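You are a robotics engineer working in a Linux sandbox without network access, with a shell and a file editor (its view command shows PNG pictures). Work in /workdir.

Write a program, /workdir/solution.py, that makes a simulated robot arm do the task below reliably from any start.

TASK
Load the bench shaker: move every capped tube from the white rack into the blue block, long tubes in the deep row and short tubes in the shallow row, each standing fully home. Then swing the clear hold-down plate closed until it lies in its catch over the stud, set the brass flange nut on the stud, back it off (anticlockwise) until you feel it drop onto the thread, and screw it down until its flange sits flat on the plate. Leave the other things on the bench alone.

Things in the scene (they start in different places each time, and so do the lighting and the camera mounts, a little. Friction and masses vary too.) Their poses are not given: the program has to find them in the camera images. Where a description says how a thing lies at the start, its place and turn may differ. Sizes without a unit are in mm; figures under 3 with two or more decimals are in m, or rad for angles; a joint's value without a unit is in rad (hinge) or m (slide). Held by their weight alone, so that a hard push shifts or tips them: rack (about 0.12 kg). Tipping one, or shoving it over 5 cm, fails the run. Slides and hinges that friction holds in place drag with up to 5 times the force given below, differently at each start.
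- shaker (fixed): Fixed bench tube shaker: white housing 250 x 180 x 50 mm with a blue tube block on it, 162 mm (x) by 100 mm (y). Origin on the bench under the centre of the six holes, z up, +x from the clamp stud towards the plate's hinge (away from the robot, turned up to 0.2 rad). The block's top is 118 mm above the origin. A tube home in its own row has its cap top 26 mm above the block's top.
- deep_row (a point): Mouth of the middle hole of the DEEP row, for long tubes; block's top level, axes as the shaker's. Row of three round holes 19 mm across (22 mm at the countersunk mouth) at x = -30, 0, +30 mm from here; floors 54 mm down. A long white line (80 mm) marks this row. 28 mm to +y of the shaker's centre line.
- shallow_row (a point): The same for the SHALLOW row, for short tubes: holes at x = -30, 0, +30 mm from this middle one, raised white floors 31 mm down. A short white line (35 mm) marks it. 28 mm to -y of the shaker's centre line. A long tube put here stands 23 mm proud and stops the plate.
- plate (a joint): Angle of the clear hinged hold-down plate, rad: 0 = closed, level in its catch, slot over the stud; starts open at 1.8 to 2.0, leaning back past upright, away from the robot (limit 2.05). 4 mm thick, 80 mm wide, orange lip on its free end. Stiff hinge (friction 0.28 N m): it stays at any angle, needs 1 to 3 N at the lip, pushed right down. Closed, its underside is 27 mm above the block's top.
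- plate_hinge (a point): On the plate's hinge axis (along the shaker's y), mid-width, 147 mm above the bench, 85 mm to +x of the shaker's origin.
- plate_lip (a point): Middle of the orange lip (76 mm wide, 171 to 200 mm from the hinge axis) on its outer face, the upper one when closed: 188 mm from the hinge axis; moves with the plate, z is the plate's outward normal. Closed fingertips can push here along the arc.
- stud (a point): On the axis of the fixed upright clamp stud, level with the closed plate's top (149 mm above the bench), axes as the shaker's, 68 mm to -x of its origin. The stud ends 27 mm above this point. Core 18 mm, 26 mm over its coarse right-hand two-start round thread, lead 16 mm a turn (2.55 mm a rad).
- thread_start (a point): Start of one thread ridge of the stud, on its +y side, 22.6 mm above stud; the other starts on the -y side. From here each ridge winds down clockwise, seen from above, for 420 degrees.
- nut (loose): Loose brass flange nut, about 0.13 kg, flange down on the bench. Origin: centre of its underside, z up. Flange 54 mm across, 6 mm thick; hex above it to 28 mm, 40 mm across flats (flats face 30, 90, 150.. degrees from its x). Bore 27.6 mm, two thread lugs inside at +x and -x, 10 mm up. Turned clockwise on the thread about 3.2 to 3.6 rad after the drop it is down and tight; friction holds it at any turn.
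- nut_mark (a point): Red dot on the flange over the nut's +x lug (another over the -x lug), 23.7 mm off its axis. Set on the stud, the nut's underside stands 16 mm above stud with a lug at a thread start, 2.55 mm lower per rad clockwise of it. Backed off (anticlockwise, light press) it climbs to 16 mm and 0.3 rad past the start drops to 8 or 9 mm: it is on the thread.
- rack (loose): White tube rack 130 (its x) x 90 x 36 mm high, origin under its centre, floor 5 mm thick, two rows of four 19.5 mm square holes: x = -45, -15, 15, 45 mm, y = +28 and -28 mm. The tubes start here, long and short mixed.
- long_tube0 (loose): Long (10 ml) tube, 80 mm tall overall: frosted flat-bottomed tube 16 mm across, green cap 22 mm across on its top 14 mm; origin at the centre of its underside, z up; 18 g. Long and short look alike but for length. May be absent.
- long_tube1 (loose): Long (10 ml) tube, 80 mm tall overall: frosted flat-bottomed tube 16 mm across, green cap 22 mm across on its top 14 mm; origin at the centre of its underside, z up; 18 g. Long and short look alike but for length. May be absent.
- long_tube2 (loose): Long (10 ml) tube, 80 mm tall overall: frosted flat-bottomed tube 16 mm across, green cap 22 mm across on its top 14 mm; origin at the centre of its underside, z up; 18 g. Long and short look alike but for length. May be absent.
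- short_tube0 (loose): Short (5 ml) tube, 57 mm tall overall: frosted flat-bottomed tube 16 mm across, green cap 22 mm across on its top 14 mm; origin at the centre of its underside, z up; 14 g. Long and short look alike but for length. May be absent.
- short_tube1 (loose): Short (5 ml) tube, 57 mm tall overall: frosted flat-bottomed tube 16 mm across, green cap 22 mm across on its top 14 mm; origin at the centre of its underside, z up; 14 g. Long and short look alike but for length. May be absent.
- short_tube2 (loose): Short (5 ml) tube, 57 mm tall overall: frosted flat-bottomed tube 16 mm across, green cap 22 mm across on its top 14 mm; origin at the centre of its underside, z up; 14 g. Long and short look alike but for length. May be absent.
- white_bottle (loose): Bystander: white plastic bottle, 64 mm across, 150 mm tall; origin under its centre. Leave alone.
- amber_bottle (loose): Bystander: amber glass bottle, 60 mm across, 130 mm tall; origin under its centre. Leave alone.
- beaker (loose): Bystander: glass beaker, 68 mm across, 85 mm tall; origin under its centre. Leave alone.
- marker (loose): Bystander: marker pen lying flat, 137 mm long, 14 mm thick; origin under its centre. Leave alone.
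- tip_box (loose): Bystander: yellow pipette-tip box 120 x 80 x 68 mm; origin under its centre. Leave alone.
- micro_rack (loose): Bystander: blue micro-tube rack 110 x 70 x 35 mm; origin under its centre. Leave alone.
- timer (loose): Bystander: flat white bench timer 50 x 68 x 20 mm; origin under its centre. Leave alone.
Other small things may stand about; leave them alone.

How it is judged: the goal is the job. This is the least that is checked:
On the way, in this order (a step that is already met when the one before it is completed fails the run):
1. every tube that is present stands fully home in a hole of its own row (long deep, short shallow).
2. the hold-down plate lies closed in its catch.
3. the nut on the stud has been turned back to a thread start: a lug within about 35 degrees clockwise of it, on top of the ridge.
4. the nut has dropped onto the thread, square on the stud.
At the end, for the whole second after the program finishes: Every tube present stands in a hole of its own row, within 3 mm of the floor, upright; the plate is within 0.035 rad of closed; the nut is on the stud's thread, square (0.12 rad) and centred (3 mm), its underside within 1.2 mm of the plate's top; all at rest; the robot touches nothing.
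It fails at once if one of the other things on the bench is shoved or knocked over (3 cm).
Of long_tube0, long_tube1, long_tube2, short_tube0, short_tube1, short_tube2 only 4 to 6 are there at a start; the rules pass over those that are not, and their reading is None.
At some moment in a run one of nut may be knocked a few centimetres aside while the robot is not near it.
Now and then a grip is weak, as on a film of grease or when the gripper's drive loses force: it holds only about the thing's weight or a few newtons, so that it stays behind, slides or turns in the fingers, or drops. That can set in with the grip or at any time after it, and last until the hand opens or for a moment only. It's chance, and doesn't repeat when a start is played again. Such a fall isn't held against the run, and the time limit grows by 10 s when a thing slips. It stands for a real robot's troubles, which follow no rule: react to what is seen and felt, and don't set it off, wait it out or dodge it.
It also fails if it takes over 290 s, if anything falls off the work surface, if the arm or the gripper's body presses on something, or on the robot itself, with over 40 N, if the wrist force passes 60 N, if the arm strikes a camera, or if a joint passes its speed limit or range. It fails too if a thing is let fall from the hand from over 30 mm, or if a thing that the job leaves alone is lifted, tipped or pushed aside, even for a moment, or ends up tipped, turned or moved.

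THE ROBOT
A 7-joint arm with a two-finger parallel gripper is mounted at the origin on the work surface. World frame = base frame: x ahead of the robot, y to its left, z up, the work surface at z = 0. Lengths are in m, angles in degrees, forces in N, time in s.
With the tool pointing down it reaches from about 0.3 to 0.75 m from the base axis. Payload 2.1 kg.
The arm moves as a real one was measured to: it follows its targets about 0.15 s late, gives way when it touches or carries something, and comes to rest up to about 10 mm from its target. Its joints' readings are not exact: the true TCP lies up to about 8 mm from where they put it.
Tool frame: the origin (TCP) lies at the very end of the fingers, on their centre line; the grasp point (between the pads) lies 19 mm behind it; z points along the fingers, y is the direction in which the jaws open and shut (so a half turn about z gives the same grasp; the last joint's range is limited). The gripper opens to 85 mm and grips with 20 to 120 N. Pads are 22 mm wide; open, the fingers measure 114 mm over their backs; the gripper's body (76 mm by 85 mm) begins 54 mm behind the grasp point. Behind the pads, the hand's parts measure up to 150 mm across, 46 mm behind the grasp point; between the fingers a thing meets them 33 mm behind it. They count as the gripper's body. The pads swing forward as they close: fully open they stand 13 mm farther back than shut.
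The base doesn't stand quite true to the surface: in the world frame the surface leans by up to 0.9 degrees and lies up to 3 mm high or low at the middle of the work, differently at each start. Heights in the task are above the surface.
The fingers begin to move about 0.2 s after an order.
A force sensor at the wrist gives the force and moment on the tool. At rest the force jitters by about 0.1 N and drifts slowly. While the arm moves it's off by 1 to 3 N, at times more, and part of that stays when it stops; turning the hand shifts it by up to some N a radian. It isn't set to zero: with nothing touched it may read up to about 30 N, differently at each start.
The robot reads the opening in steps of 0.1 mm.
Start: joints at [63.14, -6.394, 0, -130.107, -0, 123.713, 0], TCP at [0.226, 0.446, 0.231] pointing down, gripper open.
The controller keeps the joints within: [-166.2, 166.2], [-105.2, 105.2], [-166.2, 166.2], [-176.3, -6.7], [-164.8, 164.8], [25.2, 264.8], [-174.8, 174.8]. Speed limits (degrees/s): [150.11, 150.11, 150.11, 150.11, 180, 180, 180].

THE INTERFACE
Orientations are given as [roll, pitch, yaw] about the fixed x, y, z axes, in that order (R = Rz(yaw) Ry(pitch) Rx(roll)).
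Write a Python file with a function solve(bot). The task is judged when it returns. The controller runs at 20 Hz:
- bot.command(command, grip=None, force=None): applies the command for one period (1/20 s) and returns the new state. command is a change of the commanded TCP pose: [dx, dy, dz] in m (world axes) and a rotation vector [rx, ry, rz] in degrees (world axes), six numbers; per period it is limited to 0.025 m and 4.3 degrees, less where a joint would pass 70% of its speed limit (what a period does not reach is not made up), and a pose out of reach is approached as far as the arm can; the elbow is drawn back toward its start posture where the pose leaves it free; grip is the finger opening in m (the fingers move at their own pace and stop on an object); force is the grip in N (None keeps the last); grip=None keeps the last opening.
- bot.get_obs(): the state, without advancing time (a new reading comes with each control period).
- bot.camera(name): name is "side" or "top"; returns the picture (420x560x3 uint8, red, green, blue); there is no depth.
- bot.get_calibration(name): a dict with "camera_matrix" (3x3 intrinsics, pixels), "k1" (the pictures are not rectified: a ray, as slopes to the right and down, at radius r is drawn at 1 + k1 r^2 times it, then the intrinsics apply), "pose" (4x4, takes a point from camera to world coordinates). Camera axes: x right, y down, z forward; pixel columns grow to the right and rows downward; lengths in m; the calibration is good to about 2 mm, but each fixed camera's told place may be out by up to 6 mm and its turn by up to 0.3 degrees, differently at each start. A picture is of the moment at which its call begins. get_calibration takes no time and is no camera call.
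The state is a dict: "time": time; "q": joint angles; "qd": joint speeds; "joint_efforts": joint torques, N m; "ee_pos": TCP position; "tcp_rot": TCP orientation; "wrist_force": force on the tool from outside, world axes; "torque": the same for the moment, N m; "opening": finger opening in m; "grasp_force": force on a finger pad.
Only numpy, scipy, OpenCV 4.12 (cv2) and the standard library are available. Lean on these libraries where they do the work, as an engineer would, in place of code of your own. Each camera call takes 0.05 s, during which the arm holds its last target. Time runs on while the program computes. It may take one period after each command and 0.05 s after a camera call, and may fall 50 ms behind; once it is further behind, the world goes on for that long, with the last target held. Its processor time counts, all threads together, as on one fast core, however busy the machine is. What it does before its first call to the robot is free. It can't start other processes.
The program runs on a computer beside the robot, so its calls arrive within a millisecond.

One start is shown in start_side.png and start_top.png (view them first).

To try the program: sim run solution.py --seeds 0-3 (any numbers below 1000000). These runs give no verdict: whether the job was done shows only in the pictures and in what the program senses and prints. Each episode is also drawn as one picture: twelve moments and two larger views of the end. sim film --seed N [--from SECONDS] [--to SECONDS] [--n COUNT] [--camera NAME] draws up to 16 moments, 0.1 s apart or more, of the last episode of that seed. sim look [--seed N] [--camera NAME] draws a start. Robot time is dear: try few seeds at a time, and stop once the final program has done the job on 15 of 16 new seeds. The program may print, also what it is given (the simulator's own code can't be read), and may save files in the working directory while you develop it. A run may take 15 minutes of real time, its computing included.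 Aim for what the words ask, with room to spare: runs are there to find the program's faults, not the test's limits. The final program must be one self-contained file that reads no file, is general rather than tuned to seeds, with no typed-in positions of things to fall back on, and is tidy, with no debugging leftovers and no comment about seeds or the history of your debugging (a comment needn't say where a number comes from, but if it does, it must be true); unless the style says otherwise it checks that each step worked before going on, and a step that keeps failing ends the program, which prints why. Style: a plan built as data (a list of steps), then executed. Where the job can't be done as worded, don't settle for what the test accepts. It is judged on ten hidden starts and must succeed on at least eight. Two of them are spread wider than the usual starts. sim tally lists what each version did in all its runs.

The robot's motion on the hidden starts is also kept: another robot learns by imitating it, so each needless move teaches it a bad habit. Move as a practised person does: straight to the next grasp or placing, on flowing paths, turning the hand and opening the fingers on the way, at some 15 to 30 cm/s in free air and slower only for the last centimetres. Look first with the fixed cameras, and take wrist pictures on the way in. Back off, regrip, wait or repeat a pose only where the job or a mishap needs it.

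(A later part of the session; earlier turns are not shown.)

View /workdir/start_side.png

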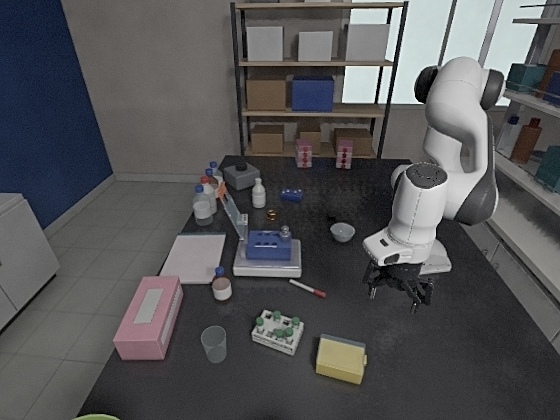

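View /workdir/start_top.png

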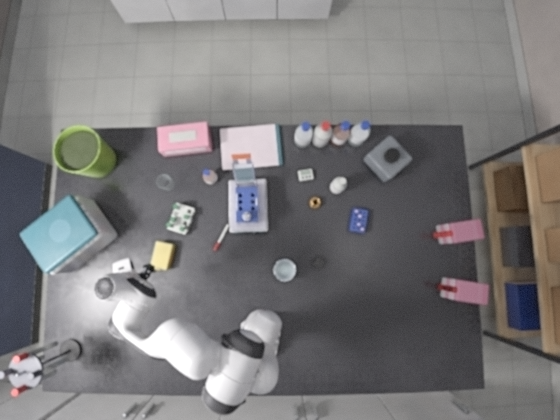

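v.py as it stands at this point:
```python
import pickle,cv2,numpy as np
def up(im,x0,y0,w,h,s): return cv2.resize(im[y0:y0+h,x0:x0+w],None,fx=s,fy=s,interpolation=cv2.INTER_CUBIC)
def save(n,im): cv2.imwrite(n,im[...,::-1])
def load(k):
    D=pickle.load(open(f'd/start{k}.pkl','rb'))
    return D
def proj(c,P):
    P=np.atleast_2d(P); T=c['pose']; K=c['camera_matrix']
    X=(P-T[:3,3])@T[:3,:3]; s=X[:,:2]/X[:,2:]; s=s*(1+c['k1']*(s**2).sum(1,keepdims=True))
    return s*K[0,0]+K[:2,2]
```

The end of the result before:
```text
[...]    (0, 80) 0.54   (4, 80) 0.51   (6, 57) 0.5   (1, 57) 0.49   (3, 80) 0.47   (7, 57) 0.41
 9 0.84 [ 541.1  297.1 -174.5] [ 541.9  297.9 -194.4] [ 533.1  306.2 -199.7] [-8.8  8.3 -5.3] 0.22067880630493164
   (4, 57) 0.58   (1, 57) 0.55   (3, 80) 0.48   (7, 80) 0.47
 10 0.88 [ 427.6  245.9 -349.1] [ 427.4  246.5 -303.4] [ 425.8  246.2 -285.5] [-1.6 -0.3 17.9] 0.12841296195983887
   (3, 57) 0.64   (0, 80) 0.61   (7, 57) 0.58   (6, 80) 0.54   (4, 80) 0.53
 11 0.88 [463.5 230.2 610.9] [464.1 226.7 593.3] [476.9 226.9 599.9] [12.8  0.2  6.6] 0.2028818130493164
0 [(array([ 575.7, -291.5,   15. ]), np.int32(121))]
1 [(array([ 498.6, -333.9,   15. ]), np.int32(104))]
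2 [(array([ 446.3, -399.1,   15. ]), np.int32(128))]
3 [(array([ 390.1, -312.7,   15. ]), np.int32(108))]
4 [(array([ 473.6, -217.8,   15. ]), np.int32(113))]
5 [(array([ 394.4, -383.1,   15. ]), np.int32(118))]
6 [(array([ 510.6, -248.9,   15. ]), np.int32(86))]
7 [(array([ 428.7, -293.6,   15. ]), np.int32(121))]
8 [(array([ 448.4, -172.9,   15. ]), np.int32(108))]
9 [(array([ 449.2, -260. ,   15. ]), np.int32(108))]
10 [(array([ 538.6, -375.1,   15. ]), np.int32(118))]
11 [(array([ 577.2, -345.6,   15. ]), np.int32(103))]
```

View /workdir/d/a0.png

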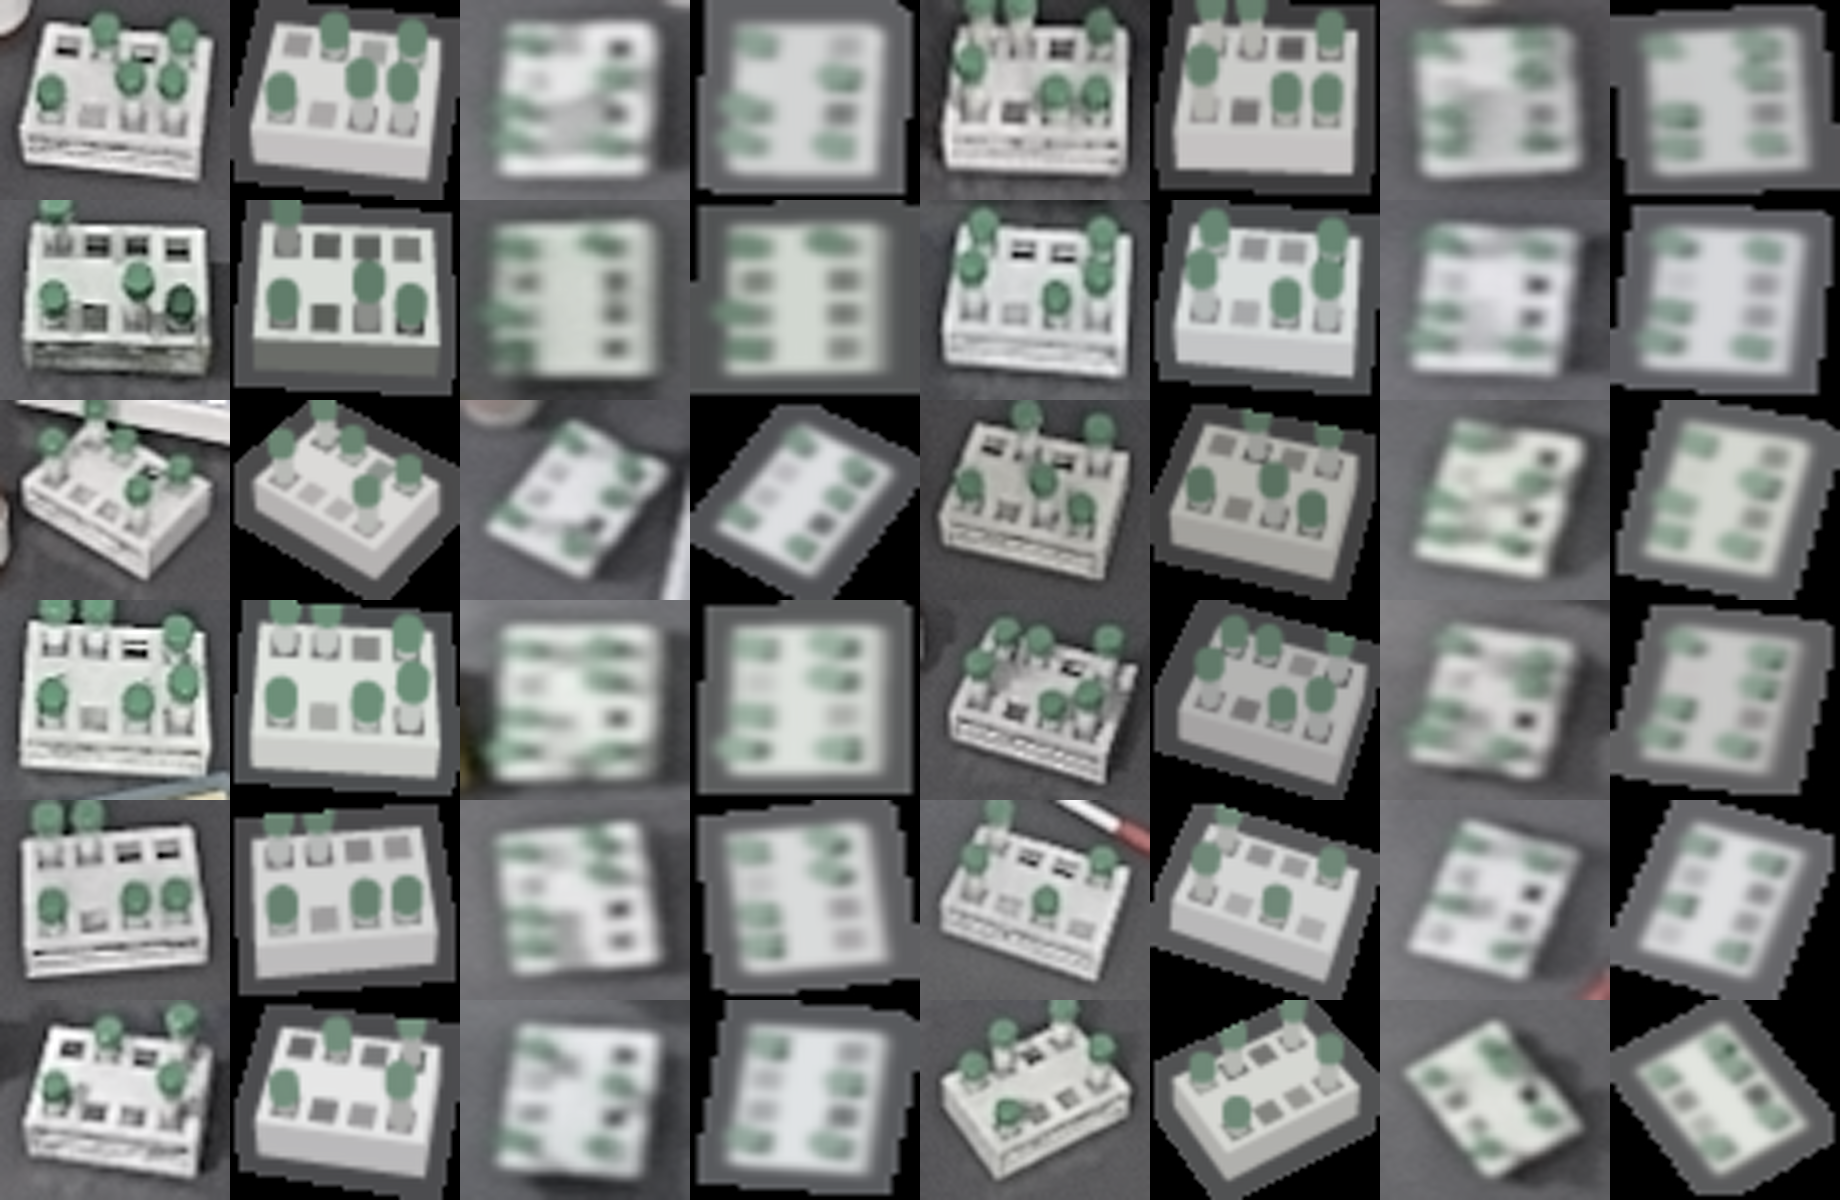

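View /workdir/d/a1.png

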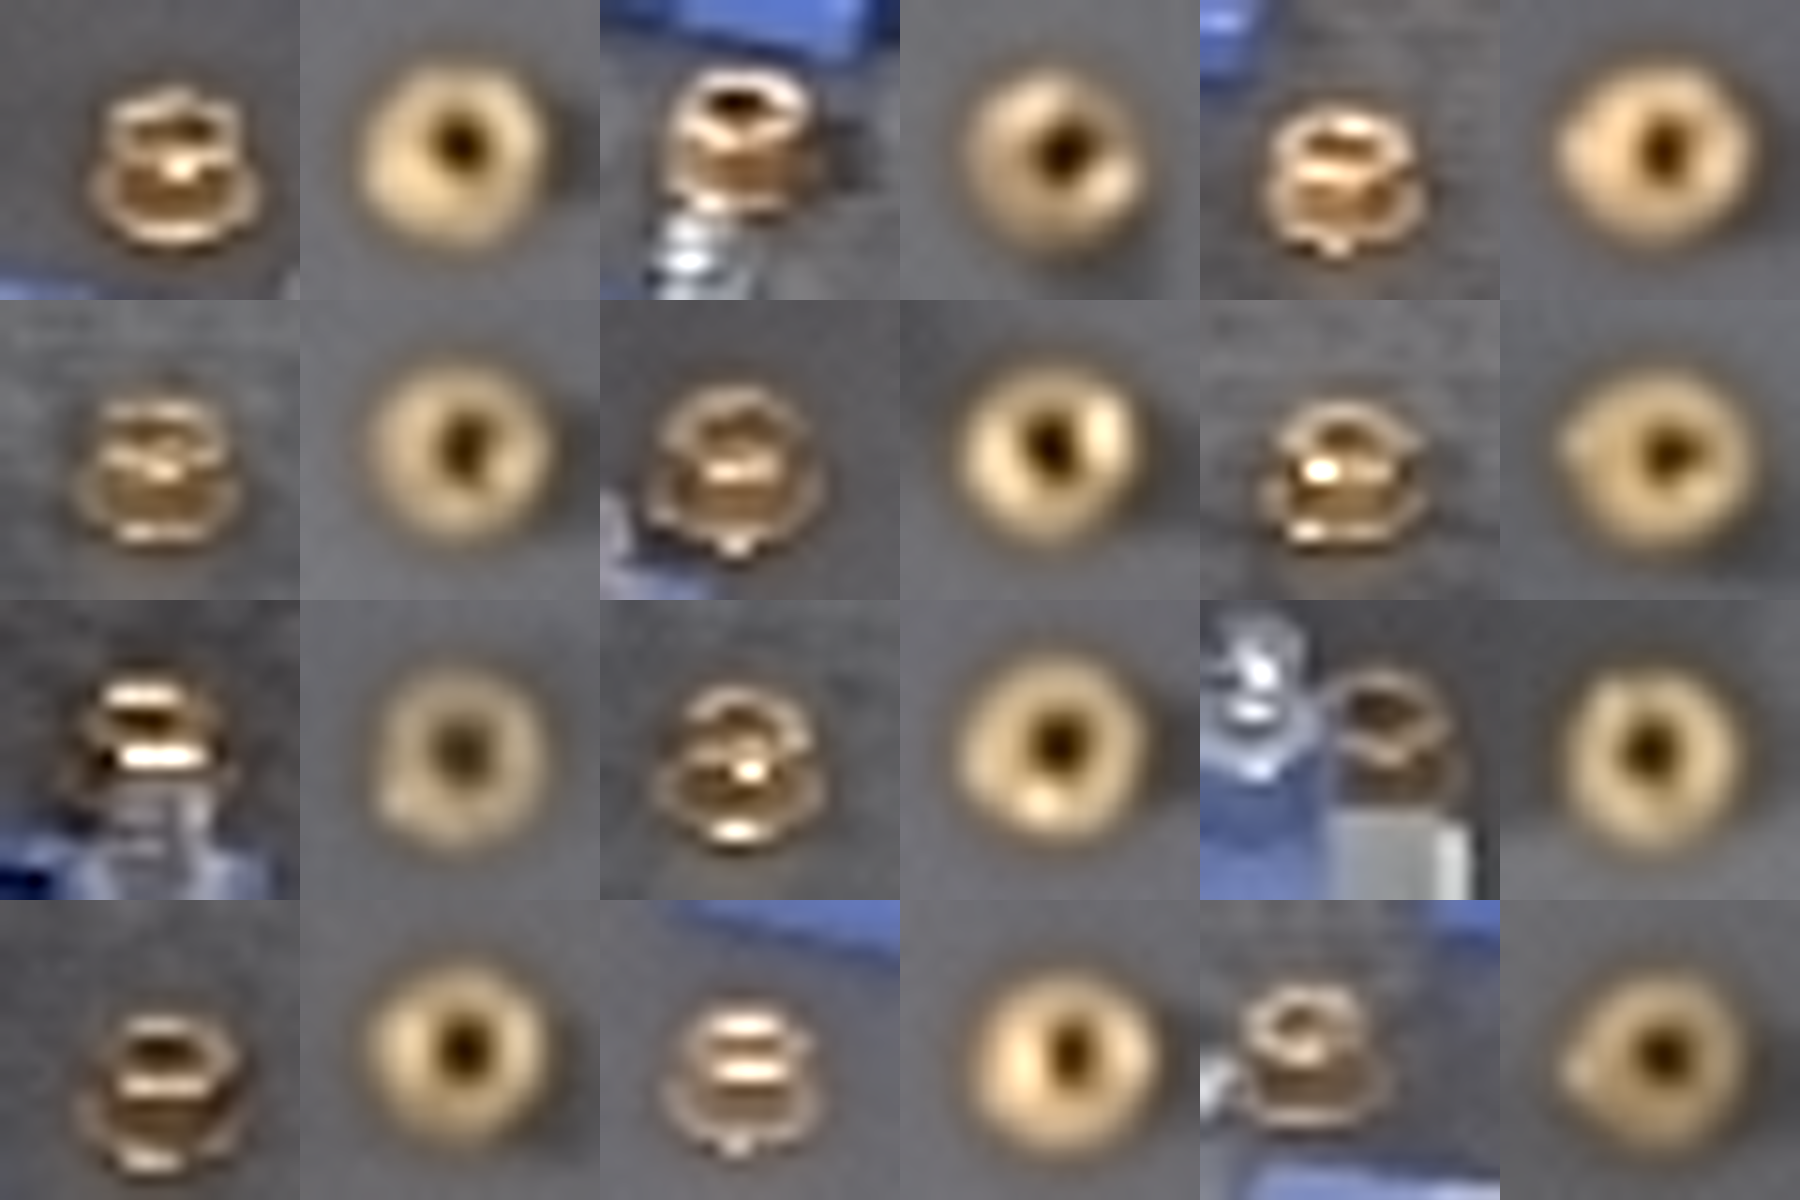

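```bash
cd /workdir; (cat vis.py; cat <<'E'
import pickle
def solve(bot):
    C={'side':Camera(bot.get_calibration('side'),.5),'top':Camera(bot.get_calibration('top'),.9)}
    I={n:bot.camera(n).astype(float) for n in C}
    sh=fit_block(C['top'],I['top'],rough_shaker(C['top'],I['top']))
    _,rk=rough_rack(C,I)
    o=bot.get_obs(); cp=o['ee_pos'].copy(); cy=np.radians(o['tcp_rot'][2]); L=[]; P=[]
    def step(p,y,g=None,tag=''):
        nonlocal cp,cy
        o=bot.command(np.r_[p-cp,0,0,np.degrees(y-cy)],grip=g,force=30); cp=p.copy(); cy=y
        L.append(dict(o,cp=cp,cy=cy,tag=tag)); return o
    def go(p,y,T,g=None,hold=10,tag=''):
        p0,y0=cp.copy(),cy; n=int(T*20)
        for i in range(1,n+1):
            s=i/n; s=s**3*(10-15*s+6*s*s); step(p0+s*(np.array(p)-p0),y0+s*(y-y0),g,tag)
        for i in range(hold): step(cp,cy,g,tag)
    def snap(): P.append((bot.get_obs(),bot.camera('side'),bot.camera('top')))
    snap()
    go([rk[0],rk[1],.2],rk[2],2,.042,tag='a'); snap()
    go([rk[0],rk[1],.11],rk[2],1,tag='b'); snap()
    go([rk[0],rk[1],.2],rk[2],1,tag='c')
    go([sh[0],sh[1],.2],sh[2],2,.022,tag='d'); snap()
    go([sh[0],sh[1],.14],sh[2],1,0.,tag='e'); snap()
    for ax in range(3):
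        for d in (.008,-.016,.008):
            p0=cp.copy()
            for i in range(1,int(abs(d)/.0004)+1): step(p0+np.eye(3)[ax]*np.sign(d)*i*.0004,cy,tag='ramp')
        go(cp,cy,.3,hold=0,tag='ramp')
    f0=bot.get_obs()['wrist_force']
    while bot.get_obs()['wrist_force'][2]-f0[2]<15 and cp[2]>.09: step(cp-[0,0,.0005],cy,tag='press')
    go(cp,cy,.3,hold=0,tag='press'); snap()
    for ax in range(2):
        for d in (.004,-.008,.004):
            p0=cp.copy()
            for i in range(1,int(abs(d)/.0004)+1): step(p0+np.eye(3)[ax]*np.sign(d)*i*.0004,cy,tag='lat')
    for i in range(40): step(cp+[0,0,.0005],cy,tag='up')
    go([sh[0]-.07,sh[1],.2],sh[2],1,.04,tag='f'); snap()
    go(cp,sh[2]+1.7,2,tag='rot'); snap()
    go(cp,sh[2]-1.7,4,tag='rot'); snap()
    pickle.dump((L,P,{n:bot.get_calibration(n) for n in C},sh,rk),open('d/e1.pkl','wb'))
E
) > e1.py; sim run e1.py --seeds 0; python3 -c "import matplotlib"
```

```text
seed 0: ran (42.55 s)
  peaks (forces smoothed over 0.04 s; joint_speed as a share of its limit): {'wrist_N': 19.75, 'joint_speed': 0.48}
seed 0 drawn, picture: /workdir/pics/film_15_0.png
1 run
Traceback (most recent call last):
  File "<string>", line 1, in <module>
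    import matplotlib
ModuleNotFoundError: No module named 'matplotlib'
```

```bash
cd /workdir; cat >> v.py <<'E'
def plot(name,t,panels,W=1700,H=230,marks=()):
    out=[]; cols=[(200,0,0),(0,150,0),(0,0,220),(0,0,0),(200,120,0),(150,0,150),(0,150,150)]
    t=np.asarray(t)
    for title,Y in panels:
        Y=np.asarray(Y,float).reshape(len(t),-1); im=np.full((H,W,3),255,'u1'); lo,hi=np.nanmin(Y),np.nanmax(Y)+1e-9
        fx=lambda x:(60+(x-t[0])/(t[-1]-t[0])*(W-70)); fy=lambda y:(H-15-(y-lo)/(hi-lo)*(H-30))
        def ticks(a,b,n):
            s=10**np.floor(np.log10((b-a)/n)); s*=[m for m in (1,2,5,10) if s*m>=(b-a)/n][0]; return np.arange(np.ceil(a/s)*s,b,s)
        for y in ticks(lo,hi,8): cv2.line(im,(60,int(fy(y))),(W,int(fy(y))),(220,)*3); cv2.putText(im,f'{y:.4g}',(2,int(fy(y))+4),0,.4,(0,0,0))
        for x in ticks(t[0],t[-1],30): cv2.line(im,(int(fx(x)),0),(int(fx(x)),H),(220,)*3); cv2.putText(im,f'{x:.4g}',(int(fx(x)),H-2),0,.4,(0,0,0))
        for k in range(Y.shape[1]): cv2.polylines(im,[np.c_[fx(t),fy(Y[:,k])].astype('i4')],False,cols[k%7],1,cv2.LINE_AA)
        cv2.putText(im,title,(70,14),0,.5,(0,0,0)); out.append(im)
    save(name,np.vstack(out))
E
python3 -c "
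from v import *
L,P,cal,sh,rk=pickle.load(open('d/e1.pkl','rb'))
g=lambda k:np.array([l[k] for l in L])
t=g('time')
r=g('tcp_rot'); 
plot('d/a0.png',t,[('pos',g('ee_pos')),('err mm',np.clip((g('ee_pos')-g('cp'))*1e3,-12,12)),('F',g('wrist_force')-g('wrist_force')[0]),('T',g('torque')-g('torque')[0]),('rot err',np.clip(np.c_[r[:,0]%360-180,r[:,1],r[:,2]-np.degrees(g('cy'))],-3,3)),('open',g('opening'))])
m=(t>12)&(t<34)
plot('d/a2.png',t[m],[(a,np.c_[g('ee_pos')[m,i],g('cp')[m,i]]*1e3) for i,a in enumerate('xyz')]+[('F',g('wrist_force')[m]-g('wrist_force')[0])])
o=[]
for ob,s,tp in P:
    u=proj(cal['side'],ob['ee_pos'])[0]; x,y=u.round().astype(int)
    a=up(np.clip(255*(s/255.)**.7,0,255).astype('u1'),x-35,y-60,70,90,6); cv2.circle(a,(int((u[0]-x+35.5)*6),int((u[1]-y+60.5)*6)),2,(255,0,0),-1); o.append(a)
o+=[o[0]*0]*(10-len(o))
save('d/a1.png',np.vstack([np.hstack(o[:5]),np.hstack(o[5:])]))
"
```

View /workdir/d/a0.png

View /workdir/d/a2.png

View /workdir/d/a1.png

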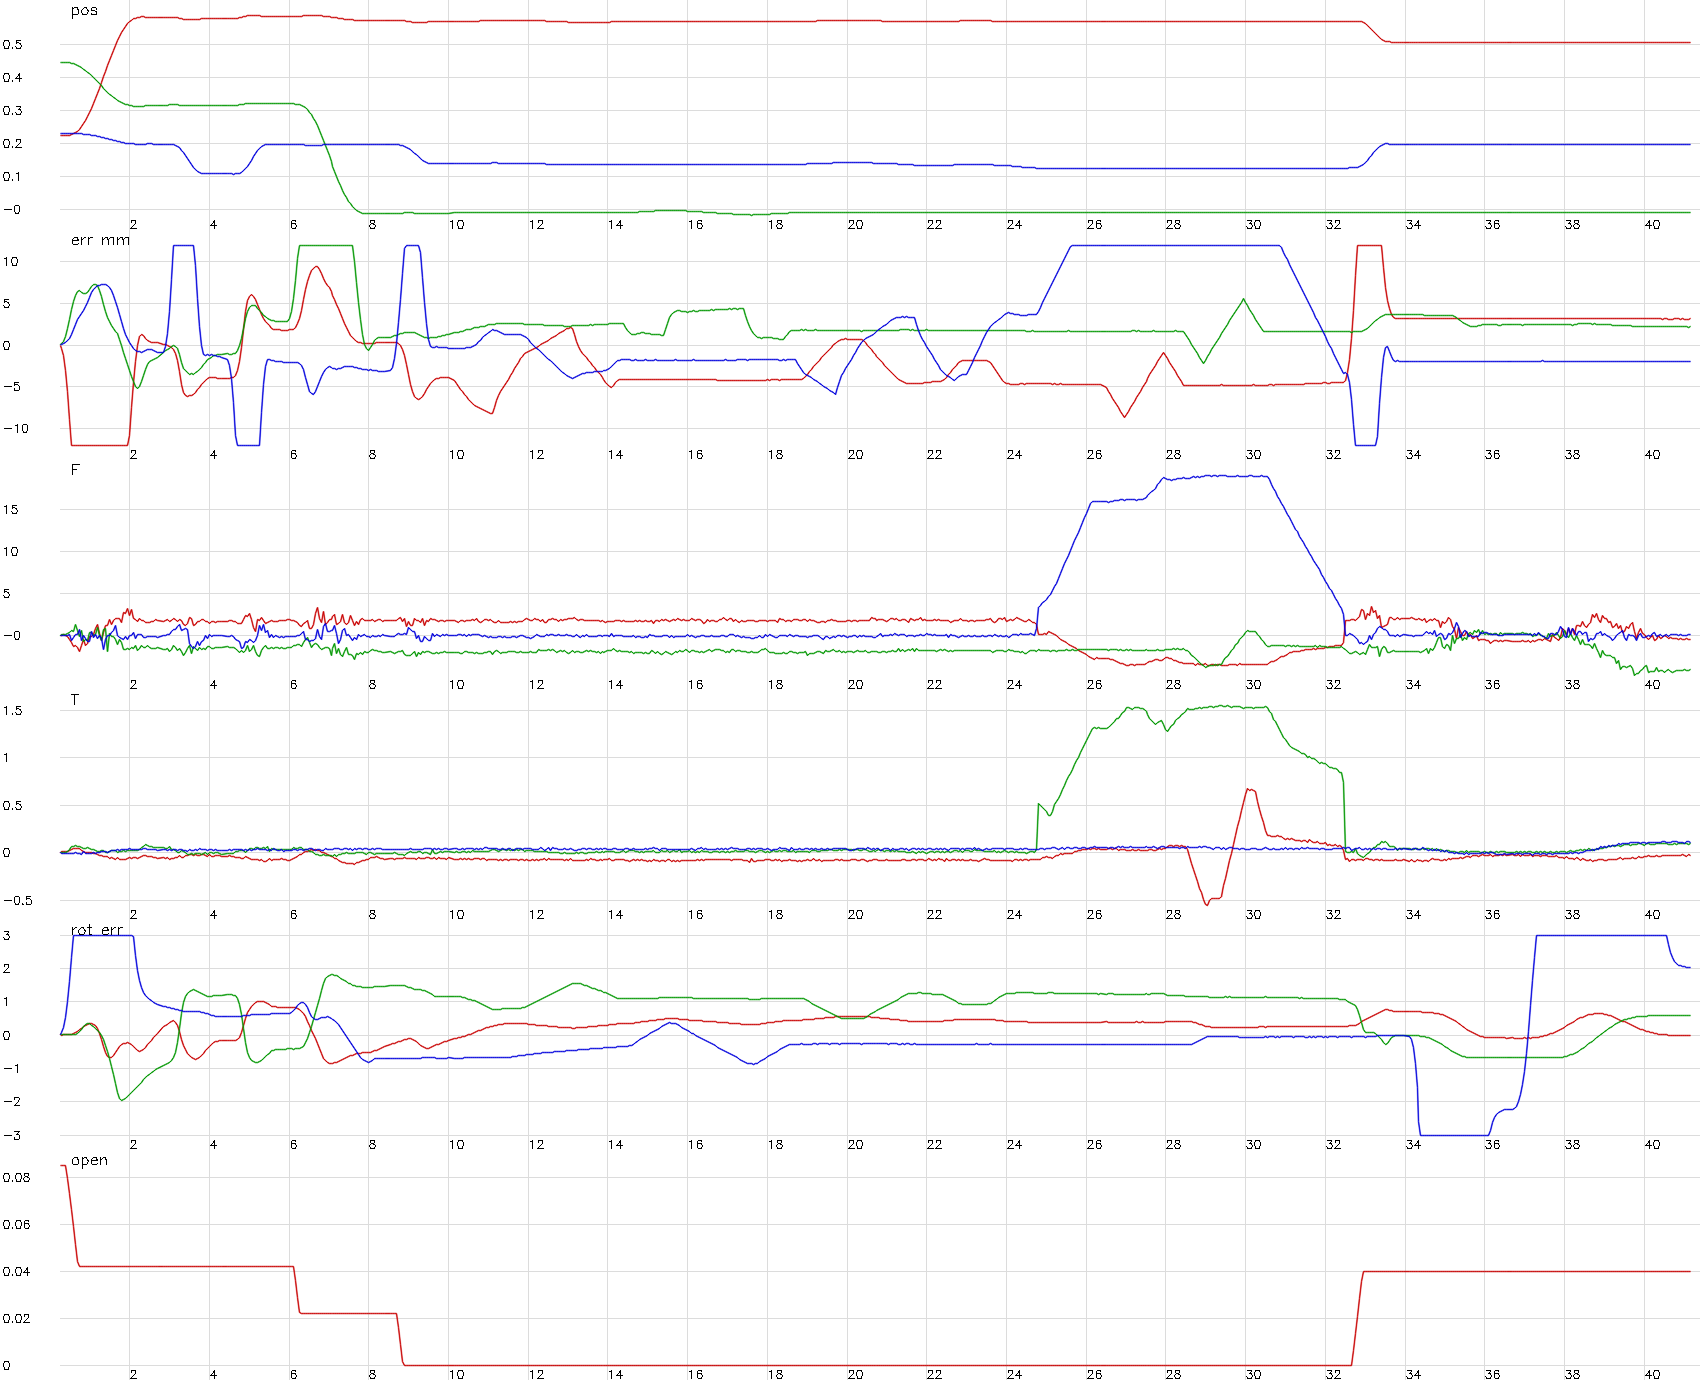

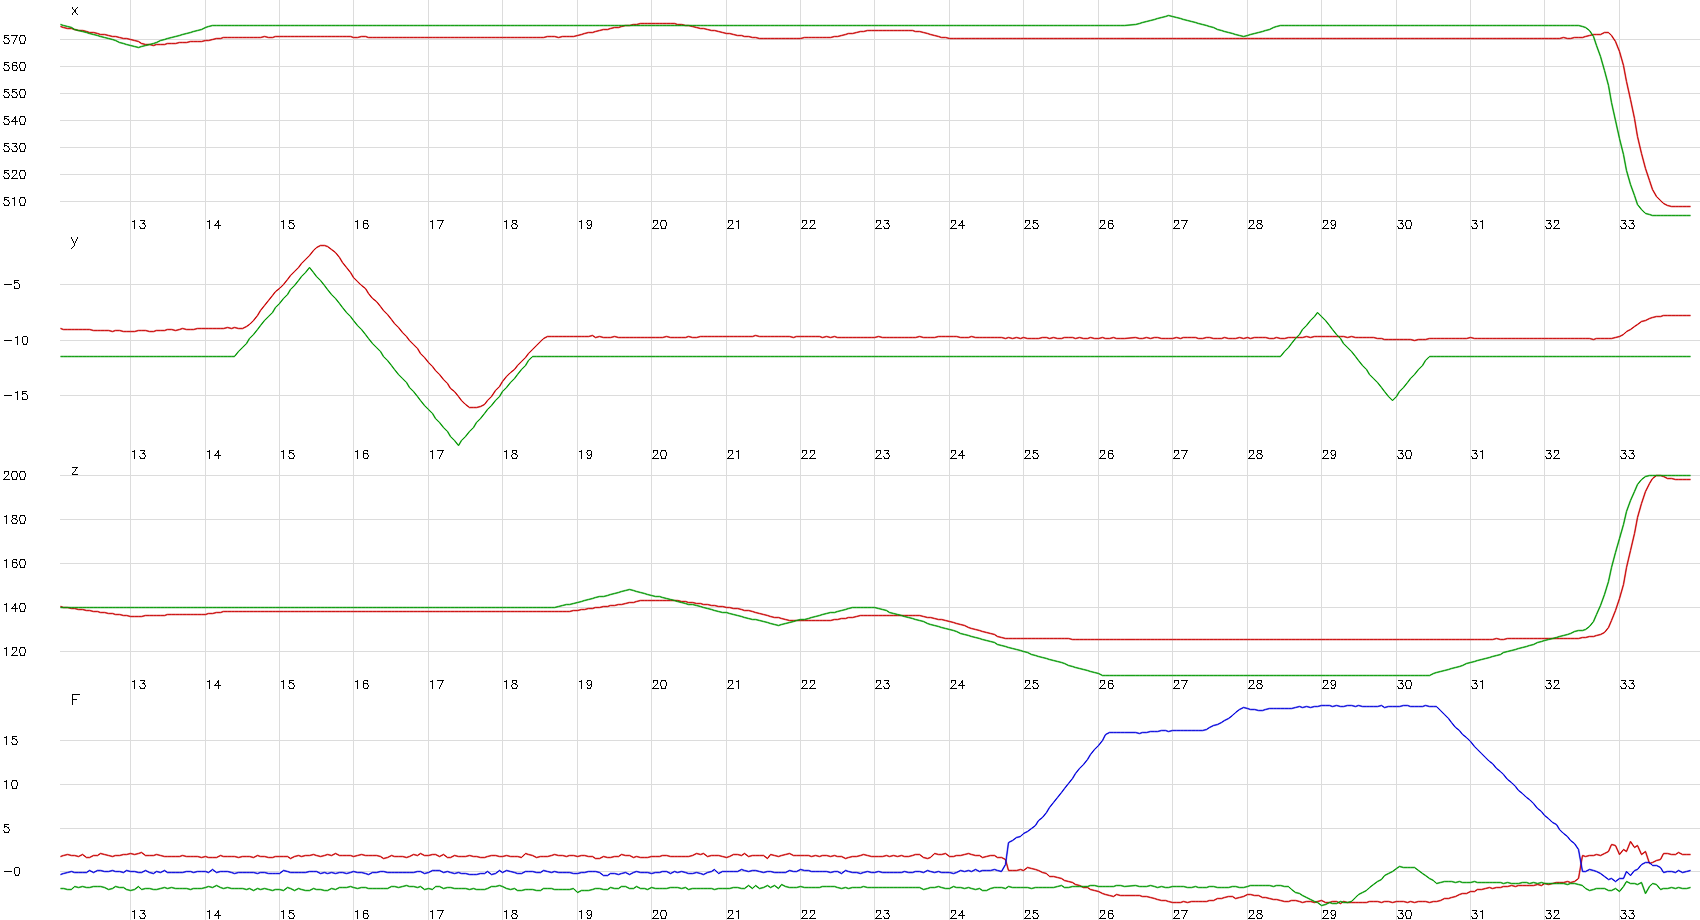

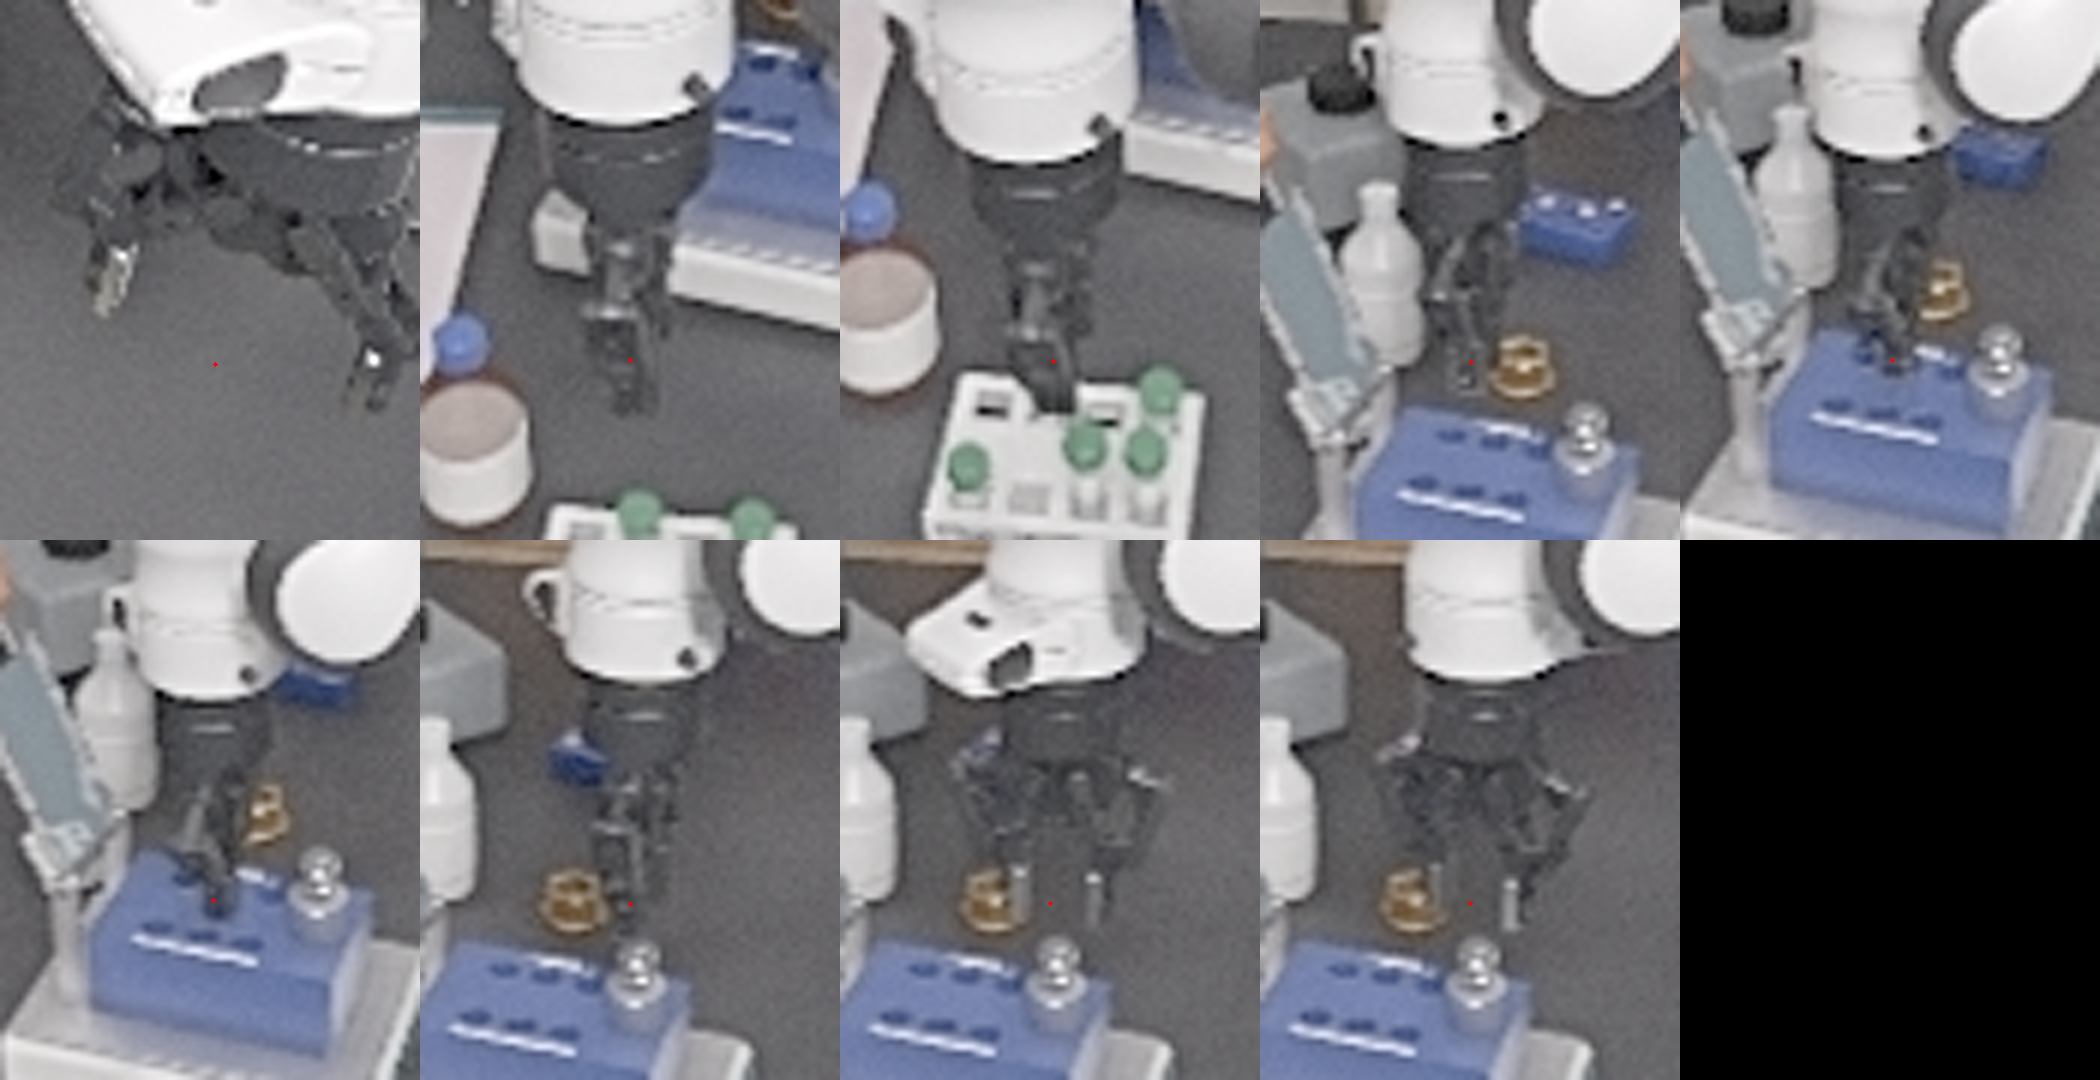

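```bash
cd /workdir; cat > kin.py <<'E'
import numpy as np
LINKS=[(0,.333,0),(0,0,-90),(0,.316,90),(.0825,0,90),(-.0825,.384,-90),(0,0,90),(.088,0,90)]
def fk(q,tool=0.107):
    T=np.eye(4); ax=[];og=[]
    for (a,d,al),t in zip(LINKS,q):
        ca,sa=np.cos(np.radians(al)),np.sin(np.radians(al)); c,s=np.cos(t),np.sin(t)
        T=T@np.array([[c,-s,0,a],[s*ca,c*ca,-sa,-sa*d],[s*sa,c*sa,ca,ca*d],[0,0,0,1]]); ax.append(T[:3,2]); og.append(T[:3,3])
    p=T[:3,3]+tool*T[:3,2]; ax=np.array(ax)
    return p,T[:3,:3],np.vstack([np.cross(ax,p-np.array(og)).T,ax.T])
E
cat > t4.py <<'E'
from v import *
from kin import *
from scipy.spatial.transform import Rotation as Ro
from scipy.optimize import least_squares
np.set_printoptions(precision=4,suppress=True,linewidth=200)
L,P,cal,sh,rk=pickle.load(open('d/e1.pkl','rb'))
g=lambda k:np.array([l[k] for l in L])
q=np.radians(g('q')); t=g('time'); R=Ro.from_euler('xyz',g('tcp_rot'),degrees=True)
for i in (0,50,200,500,700):
    p,r,J=fk(q[i]); print(r.T@(L[i]['ee_pos']-p),Ro.from_matrix(r.T@R[i].as_matrix()).as_rotvec(degrees=True))
tool=.107+(r.T@(L[i]['ee_pos']-p))[2]
Rc=Ro.from_euler('xyz',np.c_[0*t+np.pi,0*t,g('cy')])
e=np.c_[g('cp')-g('ee_pos'),(Rc*R.inv()).as_rotvec()]
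qd=np.radians(g('qd'))
Jt=np.array([fk(a,tool)[2] for a in q]); Jf=np.array([fk(a)[2] for a in q])
plot('d/a0.png',t,[('qd',np.clip(np.degrees(qd),-5,5)),('q-',np.clip(np.degrees(q-q[300]),-3,3)),('eff',g('joint_efforts')-g('joint_efforts')[300])])
free=(t<24.5)|(t>32.8)
def model(x):
    Kq=np.array([40,30,50,25,35,25,10.]); Kx=np.array([750,750,750,15,15,15.])
    f=x[:7]; lag=x[7]; w=np.exp(x[8]); D=x[9:16]; b=x[16:23]
    z=np.zeros(7); Z=[]
    for i in range(len(t)):
        dq=q[i]-q[max(i-1,0)]; z=np.clip(z+dq/w,-1,1); Z.append(z)
    K=np.diag(Kq)+Jf.transpose(0,2,1)@(Kx[:,None]*Jf)
    dq=np.linalg.solve(K,(f*np.array(Z)+D*qd+b)[...,None])[...,0]+lag*qd
    return (Jt@dq[...,None])[...,0]
W=np.array([1e3]*3+[200]*3)
r=least_squares(lambda x:((model(x)-e)*W)[free].ravel(),np.r_[[.5]*7,.12,np.log(.0005),[0]*14],loss='soft_l1',max_nfev=30); print(r.x)
m=model(r.x)
plot('d/a1.png',t,[(str(i),np.c_[np.clip(e[:,i]*W[i],-10,10),np.clip(m[:,i]*W[i],-10,10),np.clip((e-m)[:,i]*W[i],-10,10)]) for i in range(6)])
E
python3 t4.py
```

View /workdir/d/a1.png

View /workdir/d/a0.png

```text
[-0.     -0.      0.1734] [ 0. -0. -0.]
[-0.     -0.      0.1734] [ 0. -0.  0.]
[-0.     -0.      0.1734] [ 0. -0.  0.]
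[-0.     -0.      0.1734] [ 0. -0.  0.]
[ 0.     -0.      0.1734] [0. 0. 0.]
[-1.2149  0.6534 -1.911   0.5422  0.4249  0.7392  0.2679  0.1344 -8.2456 -2.541   4.5159 10.5429  2.7463  6.7817  1.7578  1.7765 -1.8414 -0.701   1.8496  0.3969 -0.2246  0.2199  0.1006]
```

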